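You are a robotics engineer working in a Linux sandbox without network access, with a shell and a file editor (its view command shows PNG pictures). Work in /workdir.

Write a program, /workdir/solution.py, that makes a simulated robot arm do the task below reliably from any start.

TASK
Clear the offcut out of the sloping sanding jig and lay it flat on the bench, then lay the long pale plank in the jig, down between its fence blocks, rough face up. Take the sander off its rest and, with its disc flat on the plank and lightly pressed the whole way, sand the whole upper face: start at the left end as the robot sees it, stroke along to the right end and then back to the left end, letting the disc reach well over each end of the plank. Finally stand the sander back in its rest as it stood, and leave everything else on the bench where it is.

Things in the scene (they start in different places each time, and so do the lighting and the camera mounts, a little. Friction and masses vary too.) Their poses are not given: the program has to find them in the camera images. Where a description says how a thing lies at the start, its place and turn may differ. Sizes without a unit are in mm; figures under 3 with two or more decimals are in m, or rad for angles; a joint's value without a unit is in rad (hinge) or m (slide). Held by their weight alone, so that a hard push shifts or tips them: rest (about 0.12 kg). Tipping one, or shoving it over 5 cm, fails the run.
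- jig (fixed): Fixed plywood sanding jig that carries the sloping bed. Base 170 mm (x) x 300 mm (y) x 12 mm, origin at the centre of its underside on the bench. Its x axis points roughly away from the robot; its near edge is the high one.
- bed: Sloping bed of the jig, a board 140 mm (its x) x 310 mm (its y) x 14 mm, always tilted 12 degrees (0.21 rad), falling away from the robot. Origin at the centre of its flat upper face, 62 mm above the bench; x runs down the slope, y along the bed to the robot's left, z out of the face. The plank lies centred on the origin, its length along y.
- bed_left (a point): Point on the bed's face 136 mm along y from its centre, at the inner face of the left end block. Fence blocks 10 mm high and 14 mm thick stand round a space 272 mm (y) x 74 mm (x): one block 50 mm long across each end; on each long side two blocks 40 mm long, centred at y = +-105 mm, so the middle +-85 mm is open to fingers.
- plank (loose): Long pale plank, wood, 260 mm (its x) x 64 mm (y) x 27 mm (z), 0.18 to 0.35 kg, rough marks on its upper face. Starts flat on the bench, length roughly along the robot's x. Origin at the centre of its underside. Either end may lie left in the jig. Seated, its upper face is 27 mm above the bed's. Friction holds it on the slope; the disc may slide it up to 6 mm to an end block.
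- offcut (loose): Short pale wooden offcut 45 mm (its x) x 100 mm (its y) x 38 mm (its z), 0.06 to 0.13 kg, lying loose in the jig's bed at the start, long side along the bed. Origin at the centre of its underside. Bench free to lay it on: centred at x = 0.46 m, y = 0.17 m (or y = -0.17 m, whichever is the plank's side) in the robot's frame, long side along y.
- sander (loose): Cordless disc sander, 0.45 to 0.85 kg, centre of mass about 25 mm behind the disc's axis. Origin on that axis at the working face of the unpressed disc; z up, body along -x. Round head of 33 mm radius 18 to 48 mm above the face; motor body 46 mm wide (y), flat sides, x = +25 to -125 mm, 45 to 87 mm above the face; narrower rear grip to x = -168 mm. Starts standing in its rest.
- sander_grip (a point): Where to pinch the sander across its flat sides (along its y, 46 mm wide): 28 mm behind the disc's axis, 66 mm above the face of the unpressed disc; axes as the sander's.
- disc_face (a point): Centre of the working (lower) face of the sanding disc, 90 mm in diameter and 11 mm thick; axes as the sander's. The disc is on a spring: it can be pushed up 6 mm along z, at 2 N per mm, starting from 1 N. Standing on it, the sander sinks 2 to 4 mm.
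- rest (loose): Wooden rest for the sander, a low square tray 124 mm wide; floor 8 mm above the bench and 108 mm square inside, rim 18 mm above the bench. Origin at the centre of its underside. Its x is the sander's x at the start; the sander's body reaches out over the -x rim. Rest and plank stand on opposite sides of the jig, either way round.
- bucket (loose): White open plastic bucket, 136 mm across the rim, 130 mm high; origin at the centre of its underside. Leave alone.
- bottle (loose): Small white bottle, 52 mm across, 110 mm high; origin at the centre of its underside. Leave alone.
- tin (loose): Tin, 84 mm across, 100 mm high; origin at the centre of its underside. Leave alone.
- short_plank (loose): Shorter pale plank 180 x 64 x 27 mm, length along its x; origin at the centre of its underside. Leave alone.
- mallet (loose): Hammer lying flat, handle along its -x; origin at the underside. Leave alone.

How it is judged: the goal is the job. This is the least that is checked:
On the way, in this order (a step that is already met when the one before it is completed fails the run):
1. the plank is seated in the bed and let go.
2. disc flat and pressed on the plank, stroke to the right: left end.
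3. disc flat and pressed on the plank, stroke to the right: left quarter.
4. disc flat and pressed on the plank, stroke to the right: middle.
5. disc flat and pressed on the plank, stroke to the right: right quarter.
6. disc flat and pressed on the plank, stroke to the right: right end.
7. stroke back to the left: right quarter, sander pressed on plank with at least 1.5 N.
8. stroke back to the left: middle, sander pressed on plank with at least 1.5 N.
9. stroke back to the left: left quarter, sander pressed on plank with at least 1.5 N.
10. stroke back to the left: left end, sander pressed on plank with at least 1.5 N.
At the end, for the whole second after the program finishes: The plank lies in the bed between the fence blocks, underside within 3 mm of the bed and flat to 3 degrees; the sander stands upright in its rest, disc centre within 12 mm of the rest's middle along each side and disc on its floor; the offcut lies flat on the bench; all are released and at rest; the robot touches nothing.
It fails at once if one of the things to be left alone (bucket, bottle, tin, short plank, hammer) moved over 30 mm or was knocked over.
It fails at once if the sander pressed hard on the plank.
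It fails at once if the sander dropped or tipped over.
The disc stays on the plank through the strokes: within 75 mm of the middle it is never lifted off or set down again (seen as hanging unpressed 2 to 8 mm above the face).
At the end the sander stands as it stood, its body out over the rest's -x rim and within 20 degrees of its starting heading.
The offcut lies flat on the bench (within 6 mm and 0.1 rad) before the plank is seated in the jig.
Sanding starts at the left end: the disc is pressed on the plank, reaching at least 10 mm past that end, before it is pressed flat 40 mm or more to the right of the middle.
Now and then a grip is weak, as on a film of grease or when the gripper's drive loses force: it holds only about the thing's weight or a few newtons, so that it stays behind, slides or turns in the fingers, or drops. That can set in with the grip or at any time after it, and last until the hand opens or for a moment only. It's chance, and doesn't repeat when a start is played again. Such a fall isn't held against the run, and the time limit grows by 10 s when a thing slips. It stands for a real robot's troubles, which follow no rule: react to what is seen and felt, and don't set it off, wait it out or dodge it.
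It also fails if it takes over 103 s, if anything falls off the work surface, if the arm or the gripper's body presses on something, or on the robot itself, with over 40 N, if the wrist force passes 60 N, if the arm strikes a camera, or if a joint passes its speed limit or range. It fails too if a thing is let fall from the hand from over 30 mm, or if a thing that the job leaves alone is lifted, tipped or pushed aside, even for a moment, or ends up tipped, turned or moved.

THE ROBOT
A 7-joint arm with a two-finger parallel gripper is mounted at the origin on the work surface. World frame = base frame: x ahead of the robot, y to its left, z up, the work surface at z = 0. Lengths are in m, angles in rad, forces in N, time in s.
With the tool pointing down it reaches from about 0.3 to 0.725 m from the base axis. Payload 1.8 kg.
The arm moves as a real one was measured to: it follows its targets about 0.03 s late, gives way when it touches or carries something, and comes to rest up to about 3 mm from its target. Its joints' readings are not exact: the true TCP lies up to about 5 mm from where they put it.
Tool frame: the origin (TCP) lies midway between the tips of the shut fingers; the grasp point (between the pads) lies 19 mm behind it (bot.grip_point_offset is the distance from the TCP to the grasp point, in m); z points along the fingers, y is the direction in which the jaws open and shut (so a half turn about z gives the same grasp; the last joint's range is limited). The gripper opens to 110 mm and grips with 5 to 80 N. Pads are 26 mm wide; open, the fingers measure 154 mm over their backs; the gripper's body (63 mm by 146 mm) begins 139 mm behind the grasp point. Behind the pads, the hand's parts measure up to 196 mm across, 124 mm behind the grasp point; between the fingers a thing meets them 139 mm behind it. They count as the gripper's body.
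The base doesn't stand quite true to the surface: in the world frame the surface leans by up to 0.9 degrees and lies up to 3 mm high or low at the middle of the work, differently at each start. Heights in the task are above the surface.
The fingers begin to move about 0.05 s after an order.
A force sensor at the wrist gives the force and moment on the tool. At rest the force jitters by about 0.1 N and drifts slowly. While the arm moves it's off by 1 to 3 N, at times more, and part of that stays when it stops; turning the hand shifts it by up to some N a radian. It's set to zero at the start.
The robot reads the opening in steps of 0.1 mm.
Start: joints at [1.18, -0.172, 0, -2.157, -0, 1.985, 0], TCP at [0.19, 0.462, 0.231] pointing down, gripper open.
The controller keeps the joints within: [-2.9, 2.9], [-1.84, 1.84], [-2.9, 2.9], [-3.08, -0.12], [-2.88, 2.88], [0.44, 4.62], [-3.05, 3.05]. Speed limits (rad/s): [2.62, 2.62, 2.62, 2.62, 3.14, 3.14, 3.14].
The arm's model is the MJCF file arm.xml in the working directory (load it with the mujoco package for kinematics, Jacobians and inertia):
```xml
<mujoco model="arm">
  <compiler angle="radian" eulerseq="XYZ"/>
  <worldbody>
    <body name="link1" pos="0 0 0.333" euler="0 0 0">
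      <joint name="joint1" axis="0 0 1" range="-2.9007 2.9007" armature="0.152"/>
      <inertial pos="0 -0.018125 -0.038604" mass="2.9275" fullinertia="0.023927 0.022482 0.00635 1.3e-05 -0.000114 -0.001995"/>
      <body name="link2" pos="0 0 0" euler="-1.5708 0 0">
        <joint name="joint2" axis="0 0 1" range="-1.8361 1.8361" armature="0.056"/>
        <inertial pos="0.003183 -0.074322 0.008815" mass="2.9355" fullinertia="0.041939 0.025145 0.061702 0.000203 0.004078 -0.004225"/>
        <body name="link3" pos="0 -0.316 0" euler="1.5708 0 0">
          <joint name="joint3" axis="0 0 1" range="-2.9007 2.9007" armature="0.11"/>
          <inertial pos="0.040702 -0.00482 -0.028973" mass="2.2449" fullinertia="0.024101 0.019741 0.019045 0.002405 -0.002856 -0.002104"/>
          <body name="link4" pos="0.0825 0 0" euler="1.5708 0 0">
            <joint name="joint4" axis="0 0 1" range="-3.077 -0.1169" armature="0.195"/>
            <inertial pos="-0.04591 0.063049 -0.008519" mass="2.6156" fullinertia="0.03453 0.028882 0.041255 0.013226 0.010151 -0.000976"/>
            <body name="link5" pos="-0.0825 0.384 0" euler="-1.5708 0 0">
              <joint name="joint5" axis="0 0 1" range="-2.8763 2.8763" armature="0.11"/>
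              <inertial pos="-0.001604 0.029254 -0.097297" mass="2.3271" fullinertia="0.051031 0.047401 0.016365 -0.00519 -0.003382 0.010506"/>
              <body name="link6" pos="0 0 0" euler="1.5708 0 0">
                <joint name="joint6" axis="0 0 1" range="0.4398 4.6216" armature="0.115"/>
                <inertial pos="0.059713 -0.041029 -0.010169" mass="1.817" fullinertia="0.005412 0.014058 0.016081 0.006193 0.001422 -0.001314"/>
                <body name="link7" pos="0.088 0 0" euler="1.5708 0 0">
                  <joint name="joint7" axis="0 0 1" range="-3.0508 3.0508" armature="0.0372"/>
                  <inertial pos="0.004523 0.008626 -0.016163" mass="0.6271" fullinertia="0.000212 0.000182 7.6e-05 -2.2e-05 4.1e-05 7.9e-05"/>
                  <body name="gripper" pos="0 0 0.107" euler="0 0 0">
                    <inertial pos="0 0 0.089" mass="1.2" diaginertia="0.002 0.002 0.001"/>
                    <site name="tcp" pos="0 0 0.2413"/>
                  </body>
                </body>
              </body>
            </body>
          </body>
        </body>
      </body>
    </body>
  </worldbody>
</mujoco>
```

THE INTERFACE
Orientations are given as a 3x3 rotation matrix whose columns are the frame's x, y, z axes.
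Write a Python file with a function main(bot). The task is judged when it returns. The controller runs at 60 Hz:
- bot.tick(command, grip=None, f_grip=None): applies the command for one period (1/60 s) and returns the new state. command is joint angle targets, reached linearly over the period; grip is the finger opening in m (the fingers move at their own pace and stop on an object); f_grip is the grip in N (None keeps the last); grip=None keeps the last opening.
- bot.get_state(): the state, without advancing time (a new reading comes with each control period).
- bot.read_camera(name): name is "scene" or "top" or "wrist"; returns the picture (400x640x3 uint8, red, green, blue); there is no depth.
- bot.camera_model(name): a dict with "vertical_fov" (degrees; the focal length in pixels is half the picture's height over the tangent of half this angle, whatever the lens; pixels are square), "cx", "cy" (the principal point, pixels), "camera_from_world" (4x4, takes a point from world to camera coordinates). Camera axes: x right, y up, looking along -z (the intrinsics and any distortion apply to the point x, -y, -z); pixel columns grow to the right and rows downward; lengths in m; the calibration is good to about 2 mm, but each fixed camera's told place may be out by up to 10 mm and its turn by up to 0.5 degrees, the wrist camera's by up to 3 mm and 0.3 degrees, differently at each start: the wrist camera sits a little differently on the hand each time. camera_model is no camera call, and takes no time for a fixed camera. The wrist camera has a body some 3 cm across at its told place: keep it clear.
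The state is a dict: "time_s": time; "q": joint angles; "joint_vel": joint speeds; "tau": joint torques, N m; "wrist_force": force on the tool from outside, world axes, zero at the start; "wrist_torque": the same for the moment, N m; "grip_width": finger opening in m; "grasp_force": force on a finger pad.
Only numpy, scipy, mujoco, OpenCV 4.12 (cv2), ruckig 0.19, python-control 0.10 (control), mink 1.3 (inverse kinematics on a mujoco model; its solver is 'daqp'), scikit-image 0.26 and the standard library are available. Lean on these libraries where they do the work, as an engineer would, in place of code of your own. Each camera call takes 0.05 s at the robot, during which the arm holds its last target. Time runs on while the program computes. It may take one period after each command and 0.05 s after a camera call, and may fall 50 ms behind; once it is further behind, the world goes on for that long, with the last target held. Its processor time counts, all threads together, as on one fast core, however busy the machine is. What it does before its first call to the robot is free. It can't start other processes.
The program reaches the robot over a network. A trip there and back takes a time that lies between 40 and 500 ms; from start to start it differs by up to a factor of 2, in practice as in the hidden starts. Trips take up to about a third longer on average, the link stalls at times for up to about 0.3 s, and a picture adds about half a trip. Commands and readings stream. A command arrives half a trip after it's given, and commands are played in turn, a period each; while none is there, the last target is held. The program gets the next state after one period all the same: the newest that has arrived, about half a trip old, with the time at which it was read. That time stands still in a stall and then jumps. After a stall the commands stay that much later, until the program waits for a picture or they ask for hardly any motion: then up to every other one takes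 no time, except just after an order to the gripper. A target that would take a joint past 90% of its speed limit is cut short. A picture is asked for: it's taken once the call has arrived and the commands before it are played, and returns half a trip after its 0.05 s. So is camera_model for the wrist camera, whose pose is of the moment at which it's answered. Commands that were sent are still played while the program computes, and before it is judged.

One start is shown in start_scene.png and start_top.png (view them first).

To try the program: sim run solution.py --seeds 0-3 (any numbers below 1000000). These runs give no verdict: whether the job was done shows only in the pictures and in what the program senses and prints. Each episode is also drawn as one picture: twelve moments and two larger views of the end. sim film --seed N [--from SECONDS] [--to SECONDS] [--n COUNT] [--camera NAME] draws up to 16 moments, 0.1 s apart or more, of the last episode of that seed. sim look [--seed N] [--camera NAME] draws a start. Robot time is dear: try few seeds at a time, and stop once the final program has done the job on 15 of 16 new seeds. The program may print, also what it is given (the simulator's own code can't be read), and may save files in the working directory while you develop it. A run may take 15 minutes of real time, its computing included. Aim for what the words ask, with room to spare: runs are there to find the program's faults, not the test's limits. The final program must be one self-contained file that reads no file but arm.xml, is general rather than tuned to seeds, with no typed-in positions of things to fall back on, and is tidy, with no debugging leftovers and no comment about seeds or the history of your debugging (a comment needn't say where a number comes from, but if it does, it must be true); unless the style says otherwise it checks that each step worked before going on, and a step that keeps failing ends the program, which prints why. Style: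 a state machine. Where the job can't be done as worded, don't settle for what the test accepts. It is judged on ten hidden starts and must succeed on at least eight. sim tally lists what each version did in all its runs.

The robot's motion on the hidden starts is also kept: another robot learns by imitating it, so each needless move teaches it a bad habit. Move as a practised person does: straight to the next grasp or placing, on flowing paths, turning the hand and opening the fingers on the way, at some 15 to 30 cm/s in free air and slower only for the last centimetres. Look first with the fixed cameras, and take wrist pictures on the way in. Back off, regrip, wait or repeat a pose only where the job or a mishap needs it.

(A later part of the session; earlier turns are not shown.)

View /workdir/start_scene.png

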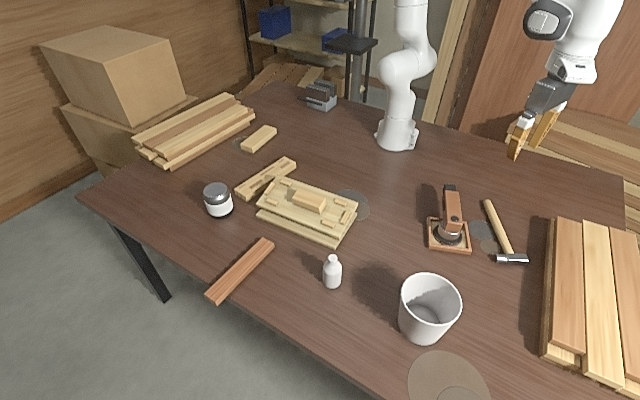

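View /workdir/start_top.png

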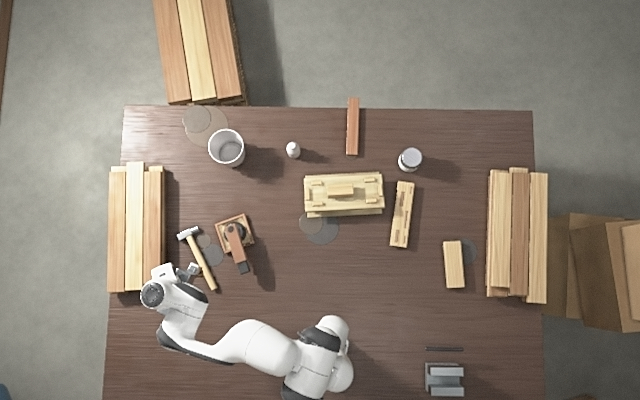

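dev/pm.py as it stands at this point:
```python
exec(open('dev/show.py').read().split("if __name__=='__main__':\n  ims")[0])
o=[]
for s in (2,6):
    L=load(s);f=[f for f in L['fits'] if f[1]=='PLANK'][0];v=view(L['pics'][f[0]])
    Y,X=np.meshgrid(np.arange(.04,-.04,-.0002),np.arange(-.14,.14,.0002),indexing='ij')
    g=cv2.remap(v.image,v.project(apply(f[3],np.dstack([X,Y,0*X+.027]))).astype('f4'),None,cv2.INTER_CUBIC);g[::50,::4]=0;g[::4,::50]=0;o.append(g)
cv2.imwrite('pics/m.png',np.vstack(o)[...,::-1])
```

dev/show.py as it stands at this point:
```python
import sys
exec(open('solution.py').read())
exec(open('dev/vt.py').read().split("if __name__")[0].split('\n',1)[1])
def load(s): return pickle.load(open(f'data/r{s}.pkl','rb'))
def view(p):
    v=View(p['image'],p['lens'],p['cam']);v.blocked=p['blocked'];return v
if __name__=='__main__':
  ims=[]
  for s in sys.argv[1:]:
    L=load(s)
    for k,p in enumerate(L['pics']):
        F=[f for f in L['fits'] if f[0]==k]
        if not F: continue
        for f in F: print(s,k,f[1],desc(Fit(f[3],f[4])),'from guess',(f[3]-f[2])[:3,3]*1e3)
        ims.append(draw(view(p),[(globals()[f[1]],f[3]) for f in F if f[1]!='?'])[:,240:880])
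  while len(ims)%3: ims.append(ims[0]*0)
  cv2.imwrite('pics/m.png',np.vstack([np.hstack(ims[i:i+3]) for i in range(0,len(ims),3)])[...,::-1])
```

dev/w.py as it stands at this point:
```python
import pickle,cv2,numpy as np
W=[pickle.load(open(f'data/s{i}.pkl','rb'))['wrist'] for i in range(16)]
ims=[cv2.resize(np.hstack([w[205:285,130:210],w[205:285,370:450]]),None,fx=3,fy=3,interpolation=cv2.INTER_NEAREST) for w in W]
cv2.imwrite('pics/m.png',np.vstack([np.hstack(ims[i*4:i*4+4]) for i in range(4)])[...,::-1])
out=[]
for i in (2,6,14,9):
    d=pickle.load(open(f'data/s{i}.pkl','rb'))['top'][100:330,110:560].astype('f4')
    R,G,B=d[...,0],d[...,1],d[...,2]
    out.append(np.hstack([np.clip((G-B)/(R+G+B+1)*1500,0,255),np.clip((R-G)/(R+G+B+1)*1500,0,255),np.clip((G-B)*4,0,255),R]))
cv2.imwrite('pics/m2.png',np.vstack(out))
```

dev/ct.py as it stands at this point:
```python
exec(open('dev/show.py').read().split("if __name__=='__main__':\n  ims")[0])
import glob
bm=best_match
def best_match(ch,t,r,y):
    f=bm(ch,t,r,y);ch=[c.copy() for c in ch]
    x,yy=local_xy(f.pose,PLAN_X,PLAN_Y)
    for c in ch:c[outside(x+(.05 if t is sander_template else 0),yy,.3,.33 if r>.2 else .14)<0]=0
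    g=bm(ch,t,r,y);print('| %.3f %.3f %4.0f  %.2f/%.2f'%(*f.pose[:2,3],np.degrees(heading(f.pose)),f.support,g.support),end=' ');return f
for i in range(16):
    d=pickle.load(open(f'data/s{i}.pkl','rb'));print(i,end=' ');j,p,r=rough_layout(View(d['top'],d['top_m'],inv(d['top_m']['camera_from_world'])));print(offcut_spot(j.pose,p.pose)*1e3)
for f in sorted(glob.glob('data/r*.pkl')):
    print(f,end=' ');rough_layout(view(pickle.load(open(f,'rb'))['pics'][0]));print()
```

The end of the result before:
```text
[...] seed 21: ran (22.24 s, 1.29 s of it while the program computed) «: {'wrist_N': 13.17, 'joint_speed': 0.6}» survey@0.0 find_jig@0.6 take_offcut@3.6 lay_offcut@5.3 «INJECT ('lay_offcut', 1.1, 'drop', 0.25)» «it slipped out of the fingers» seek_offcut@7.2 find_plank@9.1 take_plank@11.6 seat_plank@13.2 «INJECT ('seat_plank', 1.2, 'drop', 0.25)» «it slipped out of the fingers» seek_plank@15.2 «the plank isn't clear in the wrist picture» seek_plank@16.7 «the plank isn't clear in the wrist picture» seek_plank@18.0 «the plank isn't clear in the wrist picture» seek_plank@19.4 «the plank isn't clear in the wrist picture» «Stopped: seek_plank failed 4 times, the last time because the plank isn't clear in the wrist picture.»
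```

```bash
cd /workdir; cat > dev/show2.py <<'E'
exec(open('dev/show.py').read().split("if __name__=='__main__':\n  ims")[0])
ims=[]
for a in sys.argv[1:]:
    s,ks=a.split(':');L=load(s)
    for k in map(int,ks.split(',')):
        F=[f for f in L['fits'] if f[0]==k];best={}
        for f in F:
            print(s,k,f[1],desc(Fit(f[3],f[4])),'guess',desc(Fit(f[2],0)))
            if f[1] not in best or f[4]>best[f[1]][4]:best[f[1]]=f
        ims.append(cv2.resize(draw(view(L['pics'][k]),[(globals()[f[1]],f[3]) for f in best.values()]),None,fx=.75,fy=.75,interpolation=cv2.INTER_AREA))
while len(ims)%2: ims.append(ims[0]*0)
cv2.imwrite('pics/m.png',np.vstack([np.hstack(ims[i:i+2]) for i in range(0,len(ims),2)])[...,::-1])
E
python dev/show2.py 20:2,3,6 21:3,5,6
```

View /workdir/pics/m.png

```text
20 2 BED [574.8    4.94  69.79] [ 0.43 11.71  0.96] sup 0.72 guess [565. -15.  62.] [ 0. 12.  0.] sup 0.00
20 2 OFFCUT [579.24 -77.58  68.53] [ 1.28 11.65  5.12] sup 0.36 guess [574.8    4.94  69.79] [ 0.43 11.71  0.96] sup 0.00
20 3 OFFCUT [ 516.1  -155.36   81.21] [ 2.55 -9.49 68.54] sup 0.46 guess [ 520.   -145.     81.33] [  0.12 -10.38  80.  ] sup 0.00
20 3 OFFCUT [ 515.46 -160.4    80.1 ] [ 0.31 -0.48 68.91] sup 0.43 guess [ 520.   -145.     82.21] [ 0.04  1.82 80.  ] sup 0.00
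20 3 OFFCUT [ 527.38 -160.14   76.81] [-32.83 -27.23  74.57] sup 0.46 guess [ 520.   -145.     73.63] [-34.99 -23.51  80.  ] sup 0.00
20 3 OFFCUT [ 520.1  -159.76   79.69] [-6.91 -9.79 72.79] sup 0.51 guess [ 520.   -145.     83.88] [-8.84 -8.07 80.  ] sup 0.00
20 3 OFFCUT [ 516.63 -142.77   78.17] [ 13.08 -34.01  75.37] sup 0.38 guess [ 520.   -145.     73.84] [ 11.5  -34.99  80.  ] sup 0.00
20 3 OFFCUT [ 524.43 -185.56   12.06] [-1.83 19.47 59.9 ] sup 0.30 guess [ 525.   -200.     17.88] [-2.28 19.8  60.  ] sup 0.00
20 3 OFFCUT [ 520.3  -145.93   82.66] [  2.63 -15.45  67.17] sup 0.45 guess [ 525.   -135.     84.42] [  5.28 -14.3   70.  ] sup 0.00
20 3 OFFCUT [ 528.45 -217.4     5.86] [ 0.1  -0.56 55.51] sup 0.35 guess [ 525.   -200.      7.79] [ 0.  0. 60.] sup 0.00
20 6 OFFCUT [456.56 263.94  30.76] [ -2.11  36.53 -87.24] sup 0.31 guess [470.   265.    31.26] [ -3.7   34.99 -90.  ] sup 0.00
20 6 OFFCUT [461.45 284.24  33.45] [ -0.54   2.07 -86.23] sup 0.68 guess [460.   270.    34.49] [  0.   0. -90.] sup 0.00
20 6 OFFCUT [456.68 263.9   31.26] [ -1.85  36.57 -87.13] sup 0.32 guess [470.   265.    30.37] [ -3.33  34.99 -90.  ] sup 0.00
20 6 OFFCUT [477.38 260.68  31.97] [  0.3    3.31 -85.9 ] sup 0.58 guess [470.   265.    34.49] [  0.   0. -90.] sup 0.00
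20 6 OFFCUT [484.68 260.26  18.77] [ -0.57  27.23 -86.27] sup 0.44 guess [470.   265.    23.19] [ -2.35  30.68 -90.  ] sup 0.00
20 6 OFFCUT [476.3 261.4  17.6] [ -1.32  29.17 -86.75] sup 0.31 guess [460.   270.    25.46] [ -3.44  33.1  -90.  ] sup 0.00
21 3 OFFCUT [461.35 156.61   3.8 ] [-0.07  0.46  1.78] sup 0.96 guess [460.   155.     6.04] [0. 0. 0.] sup 0.00
21 5 PLANK [459.54 143.98  42.27] [-17.45 -12.58  54.74] sup 0.41 guess [470.   140.    51.23] [-16.68 -13.41  55.  ] sup 0.00
21 5 PLANK [457.28 146.42  40.45] [  16.66   12.39 -123.46] sup 0.46 guess [470.   140.    51.23] [  16.68   13.41 -125.  ] sup 0.00
21 5 PLANK [489.01 -26.16  61.4 ] [ 21.09 -21.29 -51.08] sup 0.24 guess [495.   -15.    67.72] [ 21.26 -20.74 -50.  ] sup 0.00
21 5 PLANK [502.94 -21.19  72.92] [-22.93  19.24 125.38] sup 0.26 guess [495.   -15.    67.72] [-21.26  20.74 130.  ] sup 0.00
21 5 PLANK [469.08 150.9   54.75] [-17.28 -13.93  54.62] sup 0.33 guess [470.   140.    58.56] [-16.8  -13.51  55.  ] sup 0.00
21 5 PLANK [459.3  138.07  51.14] [  17.64   12.5  -123.45] sup 0.40 guess [470.   140.    58.56] [  16.8    13.51 -125.  ] sup 0.00
21 5 PLANK [463.69 150.    42.19] [ 0.28  0.41 61.54] sup 0.37 guess [470.   140.    41.58] [ 0.33  0.33 55.  ] sup 0.00
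21 5 PLANK [463.07 150.01  42.29] [   0.67   -0.29 -118.16] sup 0.48 guess [470.   140.    41.58] [  -0.33   -0.33 -125.  ] sup 0.00
21 5 PLANK [471.43 130.34  52.12] [-13.38 -14.93  60.45] sup 0.40 guess [470.   140.    50.45] [ -9.9  -16.63  55.  ] sup 0.00
21 5 PLANK [464.32 150.85  51.38] [   7.65   15.72 -121.5 ] sup 0.54 guess [470.   140.    50.45] [   9.9    16.63 -125.  ] sup 0.00
21 5 PLANK [500.56 -19.79  74.55] [ 24.59 -20.52 -54.81] sup 0.22 guess [495.   -15.    74.63] [ 21.92 -23.2  -50.  ] sup 0.00
21 5 PLANK [505.85 -20.59  82.04] [-23.76  20.68 124.88] sup 0.25 guess [495.   -15.    74.63] [-21.92  23.2  130.  ] sup 0.00
21 5 PLANK [490.68 -27.67  60.28] [ 18.22 -20.12 -49.99] sup 0.22 guess [495.   -15.    61.18] [ 17.93 -19.01 -50.  ] sup 0.00
21 5 PLANK [496.09 -20.13  60.74] [-19.42  17.06 125.11] sup 0.24 guess [495.   -15.    61.18] [-17.93  19.01 130.  ] sup 0.00
21 5 PLANK [492.11 -25.84  68.28] [ 19.71 -18.26 -50.34] sup 0.22 guess [495.   -15.    69.18] [ 19.85 -18.01 -50.  ] sup 0.00
21 5 PLANK [502.96 -21.32  72.1 ] [-21.18  16.98 125.54] sup 0.23 guess [495.   -15.    69.18] [-19.85  18.01 130.  ] sup 0.00
21 6 PLANK [463.94   9.51  57.87] [ 13.12 -18.   -45.83] sup 0.21 guess [460.    20.    55.55] [ 11.44 -18.32 -40.  ] sup 0.00
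21 6 PLANK [445.99  14.39  48.48] [-12.33  17.78 137.18] sup 0.22 guess [460.    20.    55.55] [-11.44  18.32 140.  ] sup 0.00
21 6 PLANK [499.94 -25.    68.54] [ 19.05 -20.11 -48.73] sup 0.24 guess [495.   -25.    68.28] [ 16.62 -22.06 -45.  ] sup 0.00
21 6 PLANK [498.63 -38.95  68.93] [-17.42  21.44 131.37] sup 0.24 guess [495.   -25.    68.28] [-16.62  22.06 135.  ] sup 0.00
21 6 PLANK [462.76   5.36  60.33] [ 15.3  -20.31 -42.71] sup 0.22 guess [460.    20.    59.92] [ 14.66 -19.29 -40.  ] sup 0.00
21 6 PLANK [466.28   8.51  60.74] [-16.69  18.73 134.7 ] sup 0.25 guess [460.    20.    59.92] [-14.66  19.29 140.  ] sup 0.00
21 6 PLANK [458.47   8.27  46.7 ] [ 12.13 -16.35 -45.06] sup 0.25 guess [460.    20.    51.34] [ 10.47 -16.85 -40.  ] sup 0.00
21 6 PLANK [449.77  19.11  48.51] [-11.94  14.74 134.  ] sup 0.24 guess [460.    20.    51.34] [-10.47  16.85 140.  ] sup 0.00
21 6 PLANK [463.09   8.46  53.69] [ 15.22 -17.01 -44.99] sup 0.24 guess [460.    20.    55.37] [ 13.51 -17.76 -40.  ] sup 0.00
21 6 PLANK [464.95   9.14  58.41] [-15.01  17.54 134.55] sup 0.23 guess [460.    20.    55.37] [-13.51  17.76 140.  ] sup 0.00
21 6 PLANK [503.72 -27.58  74.83] [ 21.   -22.41 -48.37] sup 0.23 guess [495.   -25.    75.35] [ 19.27 -24.09 -45.  ] sup 0.00
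21 6 PLANK [496.36 -36.21  74.21] [-21.27  21.64 130.43] sup 0.22 guess [495.   -25.    75.35] [-19.27  24.09 135.  ] sup 0.00
21 6 PLANK [489.71 -29.51  59.41] [ 19.05 -18.86 -50.18] sup 0.28 guess [495.   -25.    62.77] [ 17.17 -19.82 -45.  ] sup 0.00
21 6 PLANK [503.54 -30.14  63.37] [-19.44  18.56 129.57] sup 0.27 guess [495.   -25.    62.77] [-17.17  19.82 135.  ] sup 0.00
21 6 PLANK [496.24 -34.9   69.96] [ 20.73 -20.45 -50.04] sup 0.27 guess [495.   -25.    67.65] [ 18.51 -21.38 -45.  ] sup 0.00
21 6 PLANK [495.63 -35.26  69.35] [-20.88  19.76 130.46] sup 0.24 guess [495.   -25.    67.65] [-18.51  21.38 135.  ] sup 0.00
```

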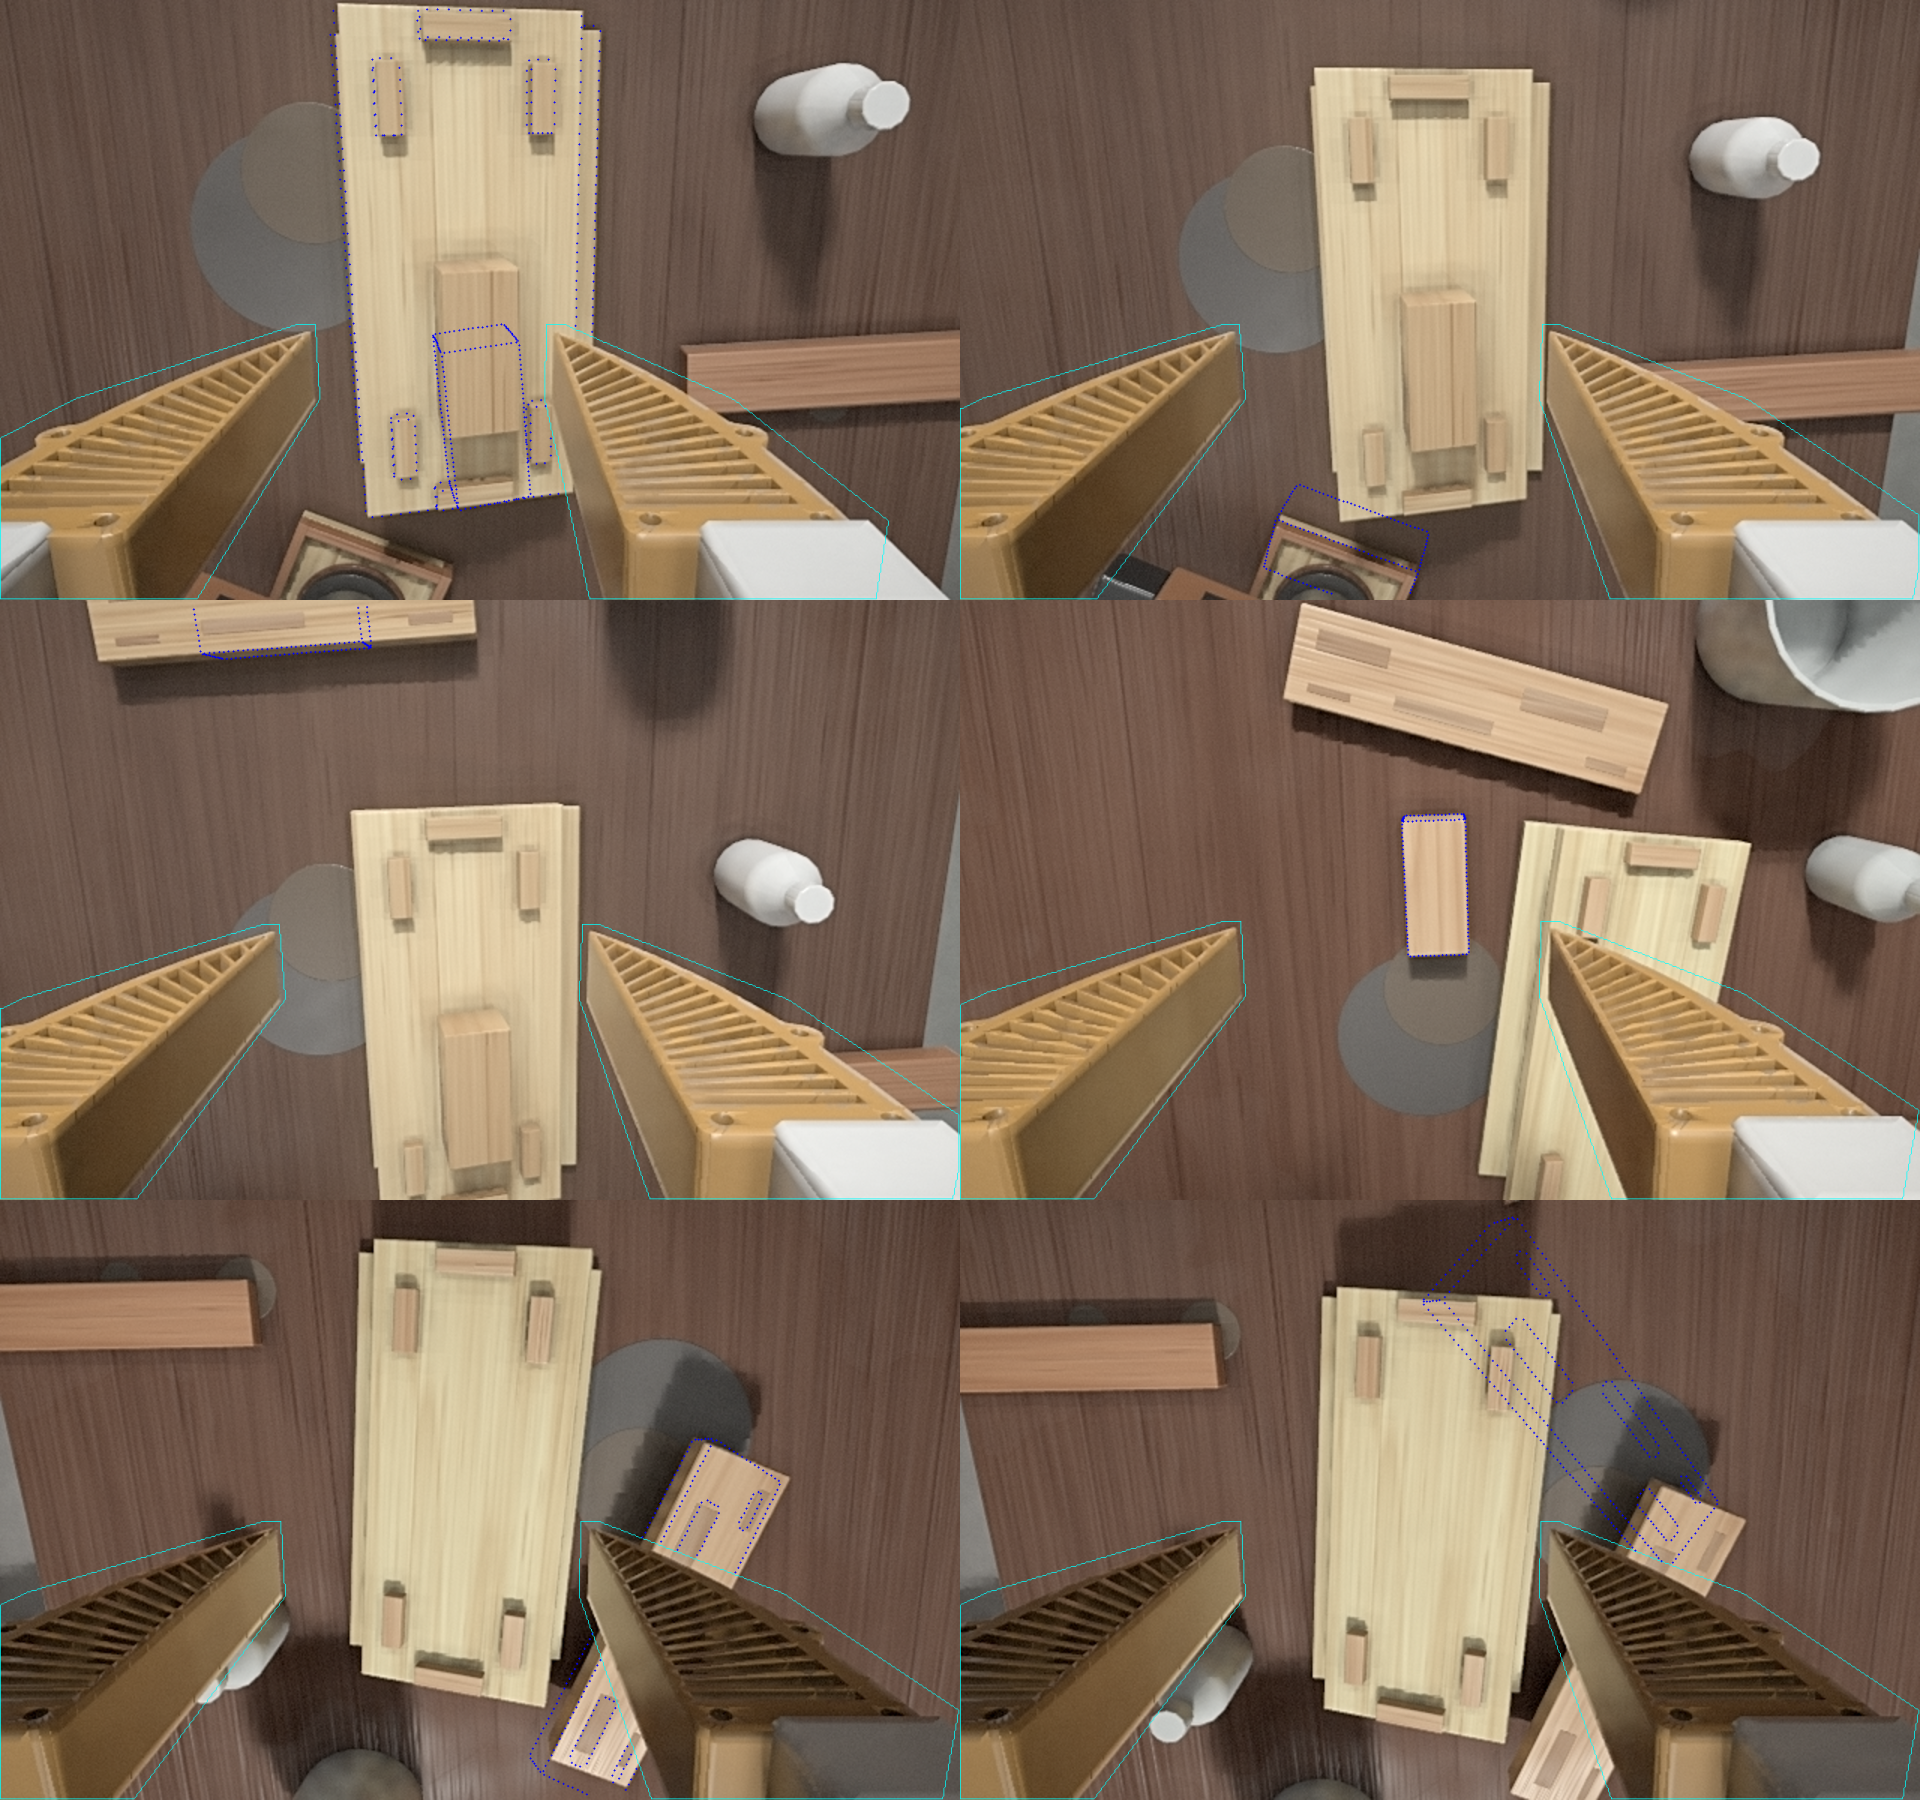

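```bash
cd /workdir; cat > dev/hue.py <<'E'
exec(open('dev/show.py').read().split("if __name__=='__main__':\n  ims")[0])
import glob
o=[];o2=[]
for f in sorted(glob.glob('data/r*.pkl'))[:16]:
    L=pickle.load(open(f,'rb'));k,n,g,T,su=L['fits'][0];v=view(L['pics'][k])
    Y,X=np.meshgrid(np.arange(.16,-.16,-.001),np.arange(-.06,.06,.001),indexing='ij')
    c=v.colours(apply(T,np.dstack([X,Y,0*X+.038])));c=cv2.GaussianBlur(c,(0,0),1.5)
    margins = np.array([[(x, y, 0) for y in np.linspace(-0.14, 0.14, 30)] for x in (-0.06, 0.06)]);m=v.colours(apply(T,margins));m=m[m[...,0]>0]
    h=np.median(hue(m));rg=lambda c:np.log((c[...,0]+1)/(c[...,1]+1));h2=np.median(rg(m))
    print(f,'%.3f %.3f'%(h,h2),np.median(m,0))
    o.append(np.vstack([c,np.dstack([np.clip((hue(c)-h)*1500+60,0,255)]*3),np.dstack([np.clip((rg(c)-h2)*1500+60,0,255)]*3)]))
cv2.imwrite('pics/m.png',np.hstack(o).astype('u1')[...,::-1])
E
python dev/hue.py
```

View /workdir/pics/m.png

```text
data/r0.pkl -0.093 0.113 [198.5 175.  141. ]
data/r1.pkl -0.122 0.087 [226. 207. 167.]
data/r10.pkl -0.094 0.110 [224. 200. 163.]
data/r11.pkl -0.110 0.088 [197.5 181.5 149.5]
data/r12.pkl -0.130 0.085 [217. 199. 160.]
data/r13.pkl -0.050 0.138 [214.5 186.5 154. ]
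data/r2.pkl -0.110 0.085 [221.5 203.5 168. ]
data/r20.pkl -0.112 0.094 [210.5 191.5 156. ]
data/r21.pkl -0.143 0.080 [200.  186.  149.5]
data/r3.pkl -0.095 0.119 [191.  169.5 137. ]
data/r4.pkl -0.123 0.084 [207.  192.  155.5]
data/r5.pkl -0.088 0.109 [210.5 187.  153.5]
data/r6.pkl -0.069 0.120 [199.5 177.  146.5]
data/r7.pkl -0.071 0.118 [201.5 175.5 144. ]
data/r8.pkl -0.110 0.090 [187.5 172.  141. ]
data/r9.pkl -0.129 0.093 [210. 191. 152.]
```

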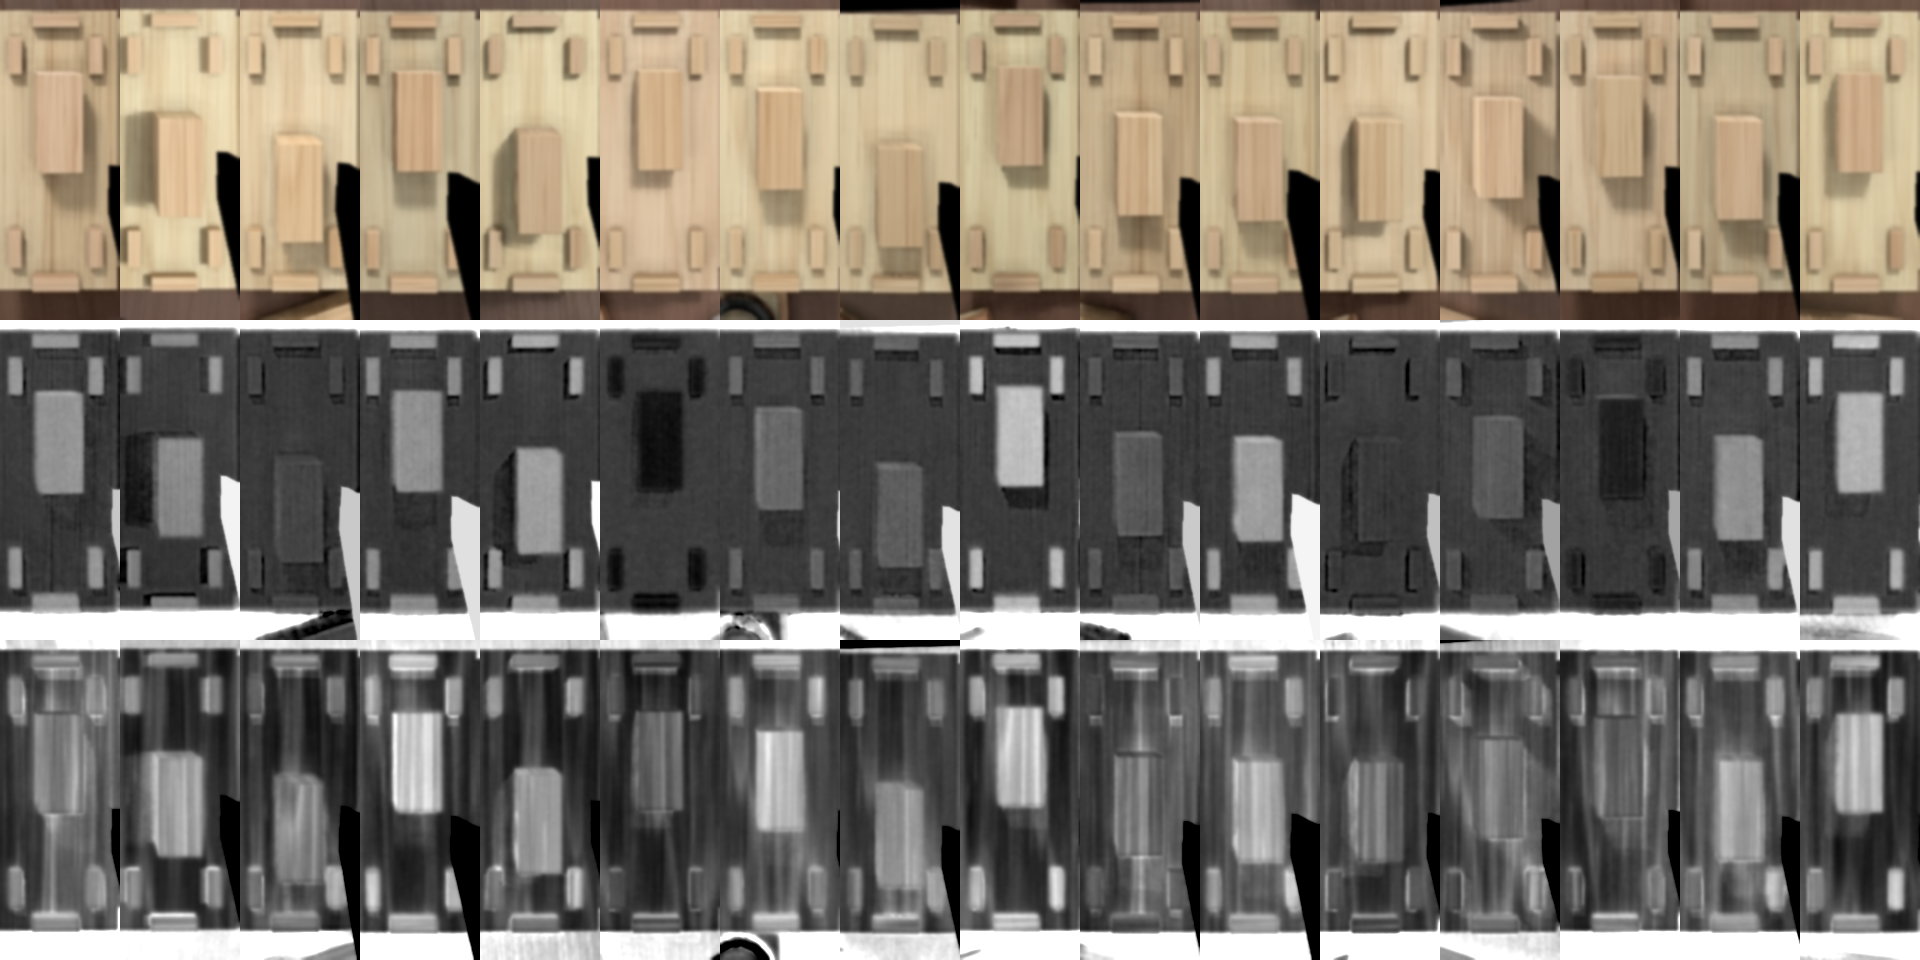

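```bash
cd /workdir; cat > dev/bench.py <<'E'
import sys,glob,pickle,time,os
os.environ['OMP_NUM_THREADS']='1';os.environ['OPENBLAS_NUM_THREADS']='1'
src=open('solution.py').read()
for r in sys.argv[2:]:
    a,b=r.split('=>');assert a in src,a;src=src.replace(a,b)
exec(src)
np.set_printoptions(precision=2,suppress=True,linewidth=200)
def view(p):
    v=View(p['image'],p['lens'],p['cam']);v.blocked=p['blocked'];return v
GT=pickle.load(open('data/gt.pk','rb')) if os.path.exists('data/gt.pk') else {}
rng=np.random.default_rng(0);U=lambda a:rng.uniform(-a,a)
res={'bed':[],'off':[]};tm={'bed':0,'off':0}
for f in sorted(glob.glob('data/r*.pkl')):
    L=pickle.load(open(f,'rb'));k,n,g,T,su=L['fits'][0];v=view(L['pics'][k]);key=(f,L['pics'][k]['image'].sum())
    if key not in GT:
        b=max((v.locate(BED,T@pose(U(.004),U(.004),U(.01)),.008,.03,STANDING,heights=(0,)) for _ in range(15)),key=lambda f:f.support);b=v.refine(BED,b.pose,STANDING)
        o=max((v.locate(OFFCUT,b.pose@pose(0,y),.006,.02,IN_PLANE,heights=(0,)) for y in np.arange(-.06,.061,.01)),key=lambda f:f.support)
        GT[key]=b.pose,o.pose;print(f,b.support,o.support,(inv(b.pose)@o.pose)[:3,3]*1e3,(b.pose-T)[:3,3]*1e3)
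    B,O=GT[key]
    for i in range(int(sys.argv[1])):
        guess=pose(B[0,3]+U(.026),B[1,3]+U(.026),B[2,3]-.062+U(.008))@spin(heading(B)+U(.055))@BED_IN_JIG
        t=time.process_time();b=v.locate(BED,guess,.032,.08,STANDING);tm['bed']+=time.process_time()-t
        e=inv(B)@b.pose;res['bed'].append((f,np.abs(e[:2,3]).max(),abs(e[2,3]),b.support))
        t=time.process_time();o=v.locate(OFFCUT,b.pose,(.014,.07),.1,IN_PLANE,heights=(0,));tm['off']+=time.process_time()-t
        e=inv(O)@o.pose;res['off'].append((f,np.abs(e[:2,3]).max(),abs(heading(e)),o.support))
pickle.dump(GT,open('data/gt.pk','wb')) if len(sys.argv)==2 else 0
for n,bad in (('bed',lambda r:r[1]>.0015 or r[2]>.003),('off',lambda r:r[1]>.004 or r[2]>.04)):
    R=res[n];B=[r for r in R if bad(r)];G=[r[3] for r in R if not bad(r)]
    print(sys.argv[2:],n,'bad %d/%d'%(len(B),len(R)),'good sup min %.2f med %.2f'%(min(G),np.median(G)),'t %.3f'%(tm[n]/len(R)),[(r[0][6:-4],round(r[1]*1e3,1).item(),round(r[2]*1e3,1).item(),round(r[3],2).item()) for r in B[:8]])
E
python dev/bench.py 6
M='[2.5, -2.5, 0], [0, 2.0, -2.0]=>'
python dev/bench.py 6 "$M[6, -12, 6], [1.5, 0, -1.5]" & python dev/bench.py 6 "$M[4, -8, 4], [1, 0, -1]" "0.08 ** 2=>0.05 ** 2" & python dev/bench.py 6 "0.08 ** 2=>0.04 ** 2" &  python dev/bench.py 6 "$M[4, -8, 4], [1, 0, -1]" "reaches=(5, 3, 2, 2)=>reaches=(6, 5, 3, 2, 2)"; wait
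```

```text
data/r0.pkl 0.7961019490254873 0.8055555555555556 [-0.07 37.   -0.07] [-0.02 -0.09  0.17]
data/r1.pkl 0.9397116644823067 0.6944444444444444 [ 0.49 -7.63 -0.05] [ 0.1  -0.    0.35]
data/r10.pkl 0.7310252996005326 0.7333333333333333 [ -0.09 -33.55  -0.08] [ 0.13  0.04 -0.  ]
data/r11.pkl 0.9225634178905207 0.9166666666666666 [-0.3  38.54 -0.07] [-0.08  0.11 -0.07]
data/r12.pkl 0.8862275449101796 0.6833333333333333 [  1.   -24.19  -0.08] [-0.08  0.   -0.01]
data/r13.pkl 0.9429386590584878 0.7666666666666667 [ 0.51 39.27 -0.09] [ 0.03 -0.07  0.18]
data/r2.pkl 0.8986587183308494 0.8333333333333334 [ 0.55 19.54 -0.07] [-0.01 -0.06  0.27]
data/r20.pkl 0.7694704049844237 0.7222222222222222 [  0.68 -39.04  -0.05] [ 0.53 -0.7  -2.85]
data/r21.pkl 0.9228486646884273 0.7444444444444445 [ 0.12 42.19 -0.04] [ 0.03  0.09 -0.08]
data/r3.pkl 0.7618320610687023 0.9444444444444444 [ 0.01 -6.13 -0.13] [ 0.11  0.05 -0.46]
data/r4.pkl 0.8931909212283045 0.9111111111111111 [  0.01 -11.78  -0.11] [ 0.12  0.13 -0.21]
data/r5.pkl 0.834597875569044 0.7555555555555555 [  0.41 -11.04  -0.09] [ 0.06 -0.18  0.34]
data/r6.pkl 0.8451612903225807 0.7 [ 0.47 11.66 -0.11] [ 0.09 -0.15  0.4 ]
data/r7.pkl 0.861236802413273 0.7722222222222223 [ 0.09 33.23 -0.07] [-0.16 -0.17  0.51]
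data/r8.pkl 0.7408376963350786 0.6333333333333333 [-0.68 -5.41 -0.  ] [0.02 0.03 0.22]
data/r9.pkl 0.9263622974963182 0.7833333333333333 [ 0.69 36.11 -0.07] [-0.01  0.02 -0.02]
[] bed bad 3/96 good sup min 0.72 med 0.85 t 0.085 [('4', 4.4, 5.0, 0.66), ('4', 4.6, 9.0, 0.61), ('4', 2.5, 2.8, 0.61)]
[] off bad 6/96 good sup min 0.59 med 0.76 t 0.024 [('8', 4.7, 1.9, 0.63), ('8', 4.9, 0.9, 0.65), ('8', 4.7, 4.8, 0.62), ('8', 4.7, 3.9, 0.62), ('8', 4.8, 3.5, 0.61), ('8', 4.8, 3.0, 0.62)]
['[2.5, -2.5, 0], [0, 2.0, -2.0]=>[6, -12, 6], [1.5, 0, -1.5]'] bed bad 0/96 good sup min 0.69 med 0.86 t 0.080 []
['[2.5, -2.5, 0], [0, 2.0, -2.0]=>[6, -12, 6], [1.5, 0, -1.5]'] off bad 6/96 good sup min 0.47 med 0.78 t 0.024 [('8', 4.7, 5.1, 0.79), ('8', 4.7, 5.0, 0.79), ('8', 4.7, 5.0, 0.81), ('8', 4.6, 6.0, 0.79), ('8', 4.7, 5.5, 0.8), ('8', 4.6, 5.6, 0.78)]
['0.08 ** 2=>0.04 ** 2'] bed bad 3/96 good sup min 0.69 med 0.85 t 0.083 [('20', 1.7, 2.8, 0.7), ('4', 4.7, 11.1, 0.64), ('4', 2.5, 3.1, 0.6)]
['0.08 ** 2=>0.04 ** 2'] off bad 6/96 good sup min 0.59 med 0.74 t 0.023 [('8', 4.8, 2.9, 0.61), ('8', 4.9, 1.6, 0.64), ('8', 4.8, 2.1, 0.62), ('8', 4.7, 3.3, 0.62), ('8', 4.8, 2.1, 0.64), ('8', 4.7, 3.2, 0.62)]
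['[2.5, -2.5, 0], [0, 2.0, -2.0]=>[4, -8, 4], [1, 0, -1]', 'reaches=(5, 3, 2, 2)=>reaches=(6, 5, 3, 2, 2)'] bed bad 1/96 good sup min 0.69 med 0.85 t 0.082 [('20', 1.7, 3.6, 0.7)]
['[2.5, -2.5, 0], [0, 2.0, -2.0]=>[4, -8, 4], [1, 0, -1]', 'reaches=(5, 3, 2, 2)=>reaches=(6, 5, 3, 2, 2)'] off bad 6/96 good sup min 0.43 med 0.75 t 0.027 [('8', 4.7, 3.0, 0.73), ('8', 4.7, 3.1, 0.73), ('8', 4.8, 3.2, 0.77), ('8', 4.6, 2.6, 0.73), ('8', 4.7, 3.2, 0.76), ('8', 4.6, 2.2, 0.72)]
['[2.5, -2.5, 0], [0, 2.0, -2.0]=>[4, -8, 4], [1, 0, -1]', '0.08 ** 2=>0.05 ** 2'] bed bad 2/96 good sup min 0.68 med 0.85 t 0.081 [('4', 2.3, 2.6, 0.8), ('4', 2.6, 1.5, 0.61)]
['[2.5, -2.5, 0], [0, 2.0, -2.0]=>[4, -8, 4], [1, 0, -1]', '0.08 ** 2=>0.05 ** 2'] off bad 7/96 good sup min 0.43 med 0.75 t 0.024 [('7', 7.0, 19.1, 0.69), ('8', 4.7, 2.7, 0.74), ('8', 4.7, 2.6, 0.74), ('8', 4.7, 3.1, 0.76), ('8', 4.6, 2.7, 0.74), ('8', 4.7, 2.8, 0.75), ('8', 4.6, 2.3, 0.73)]
```

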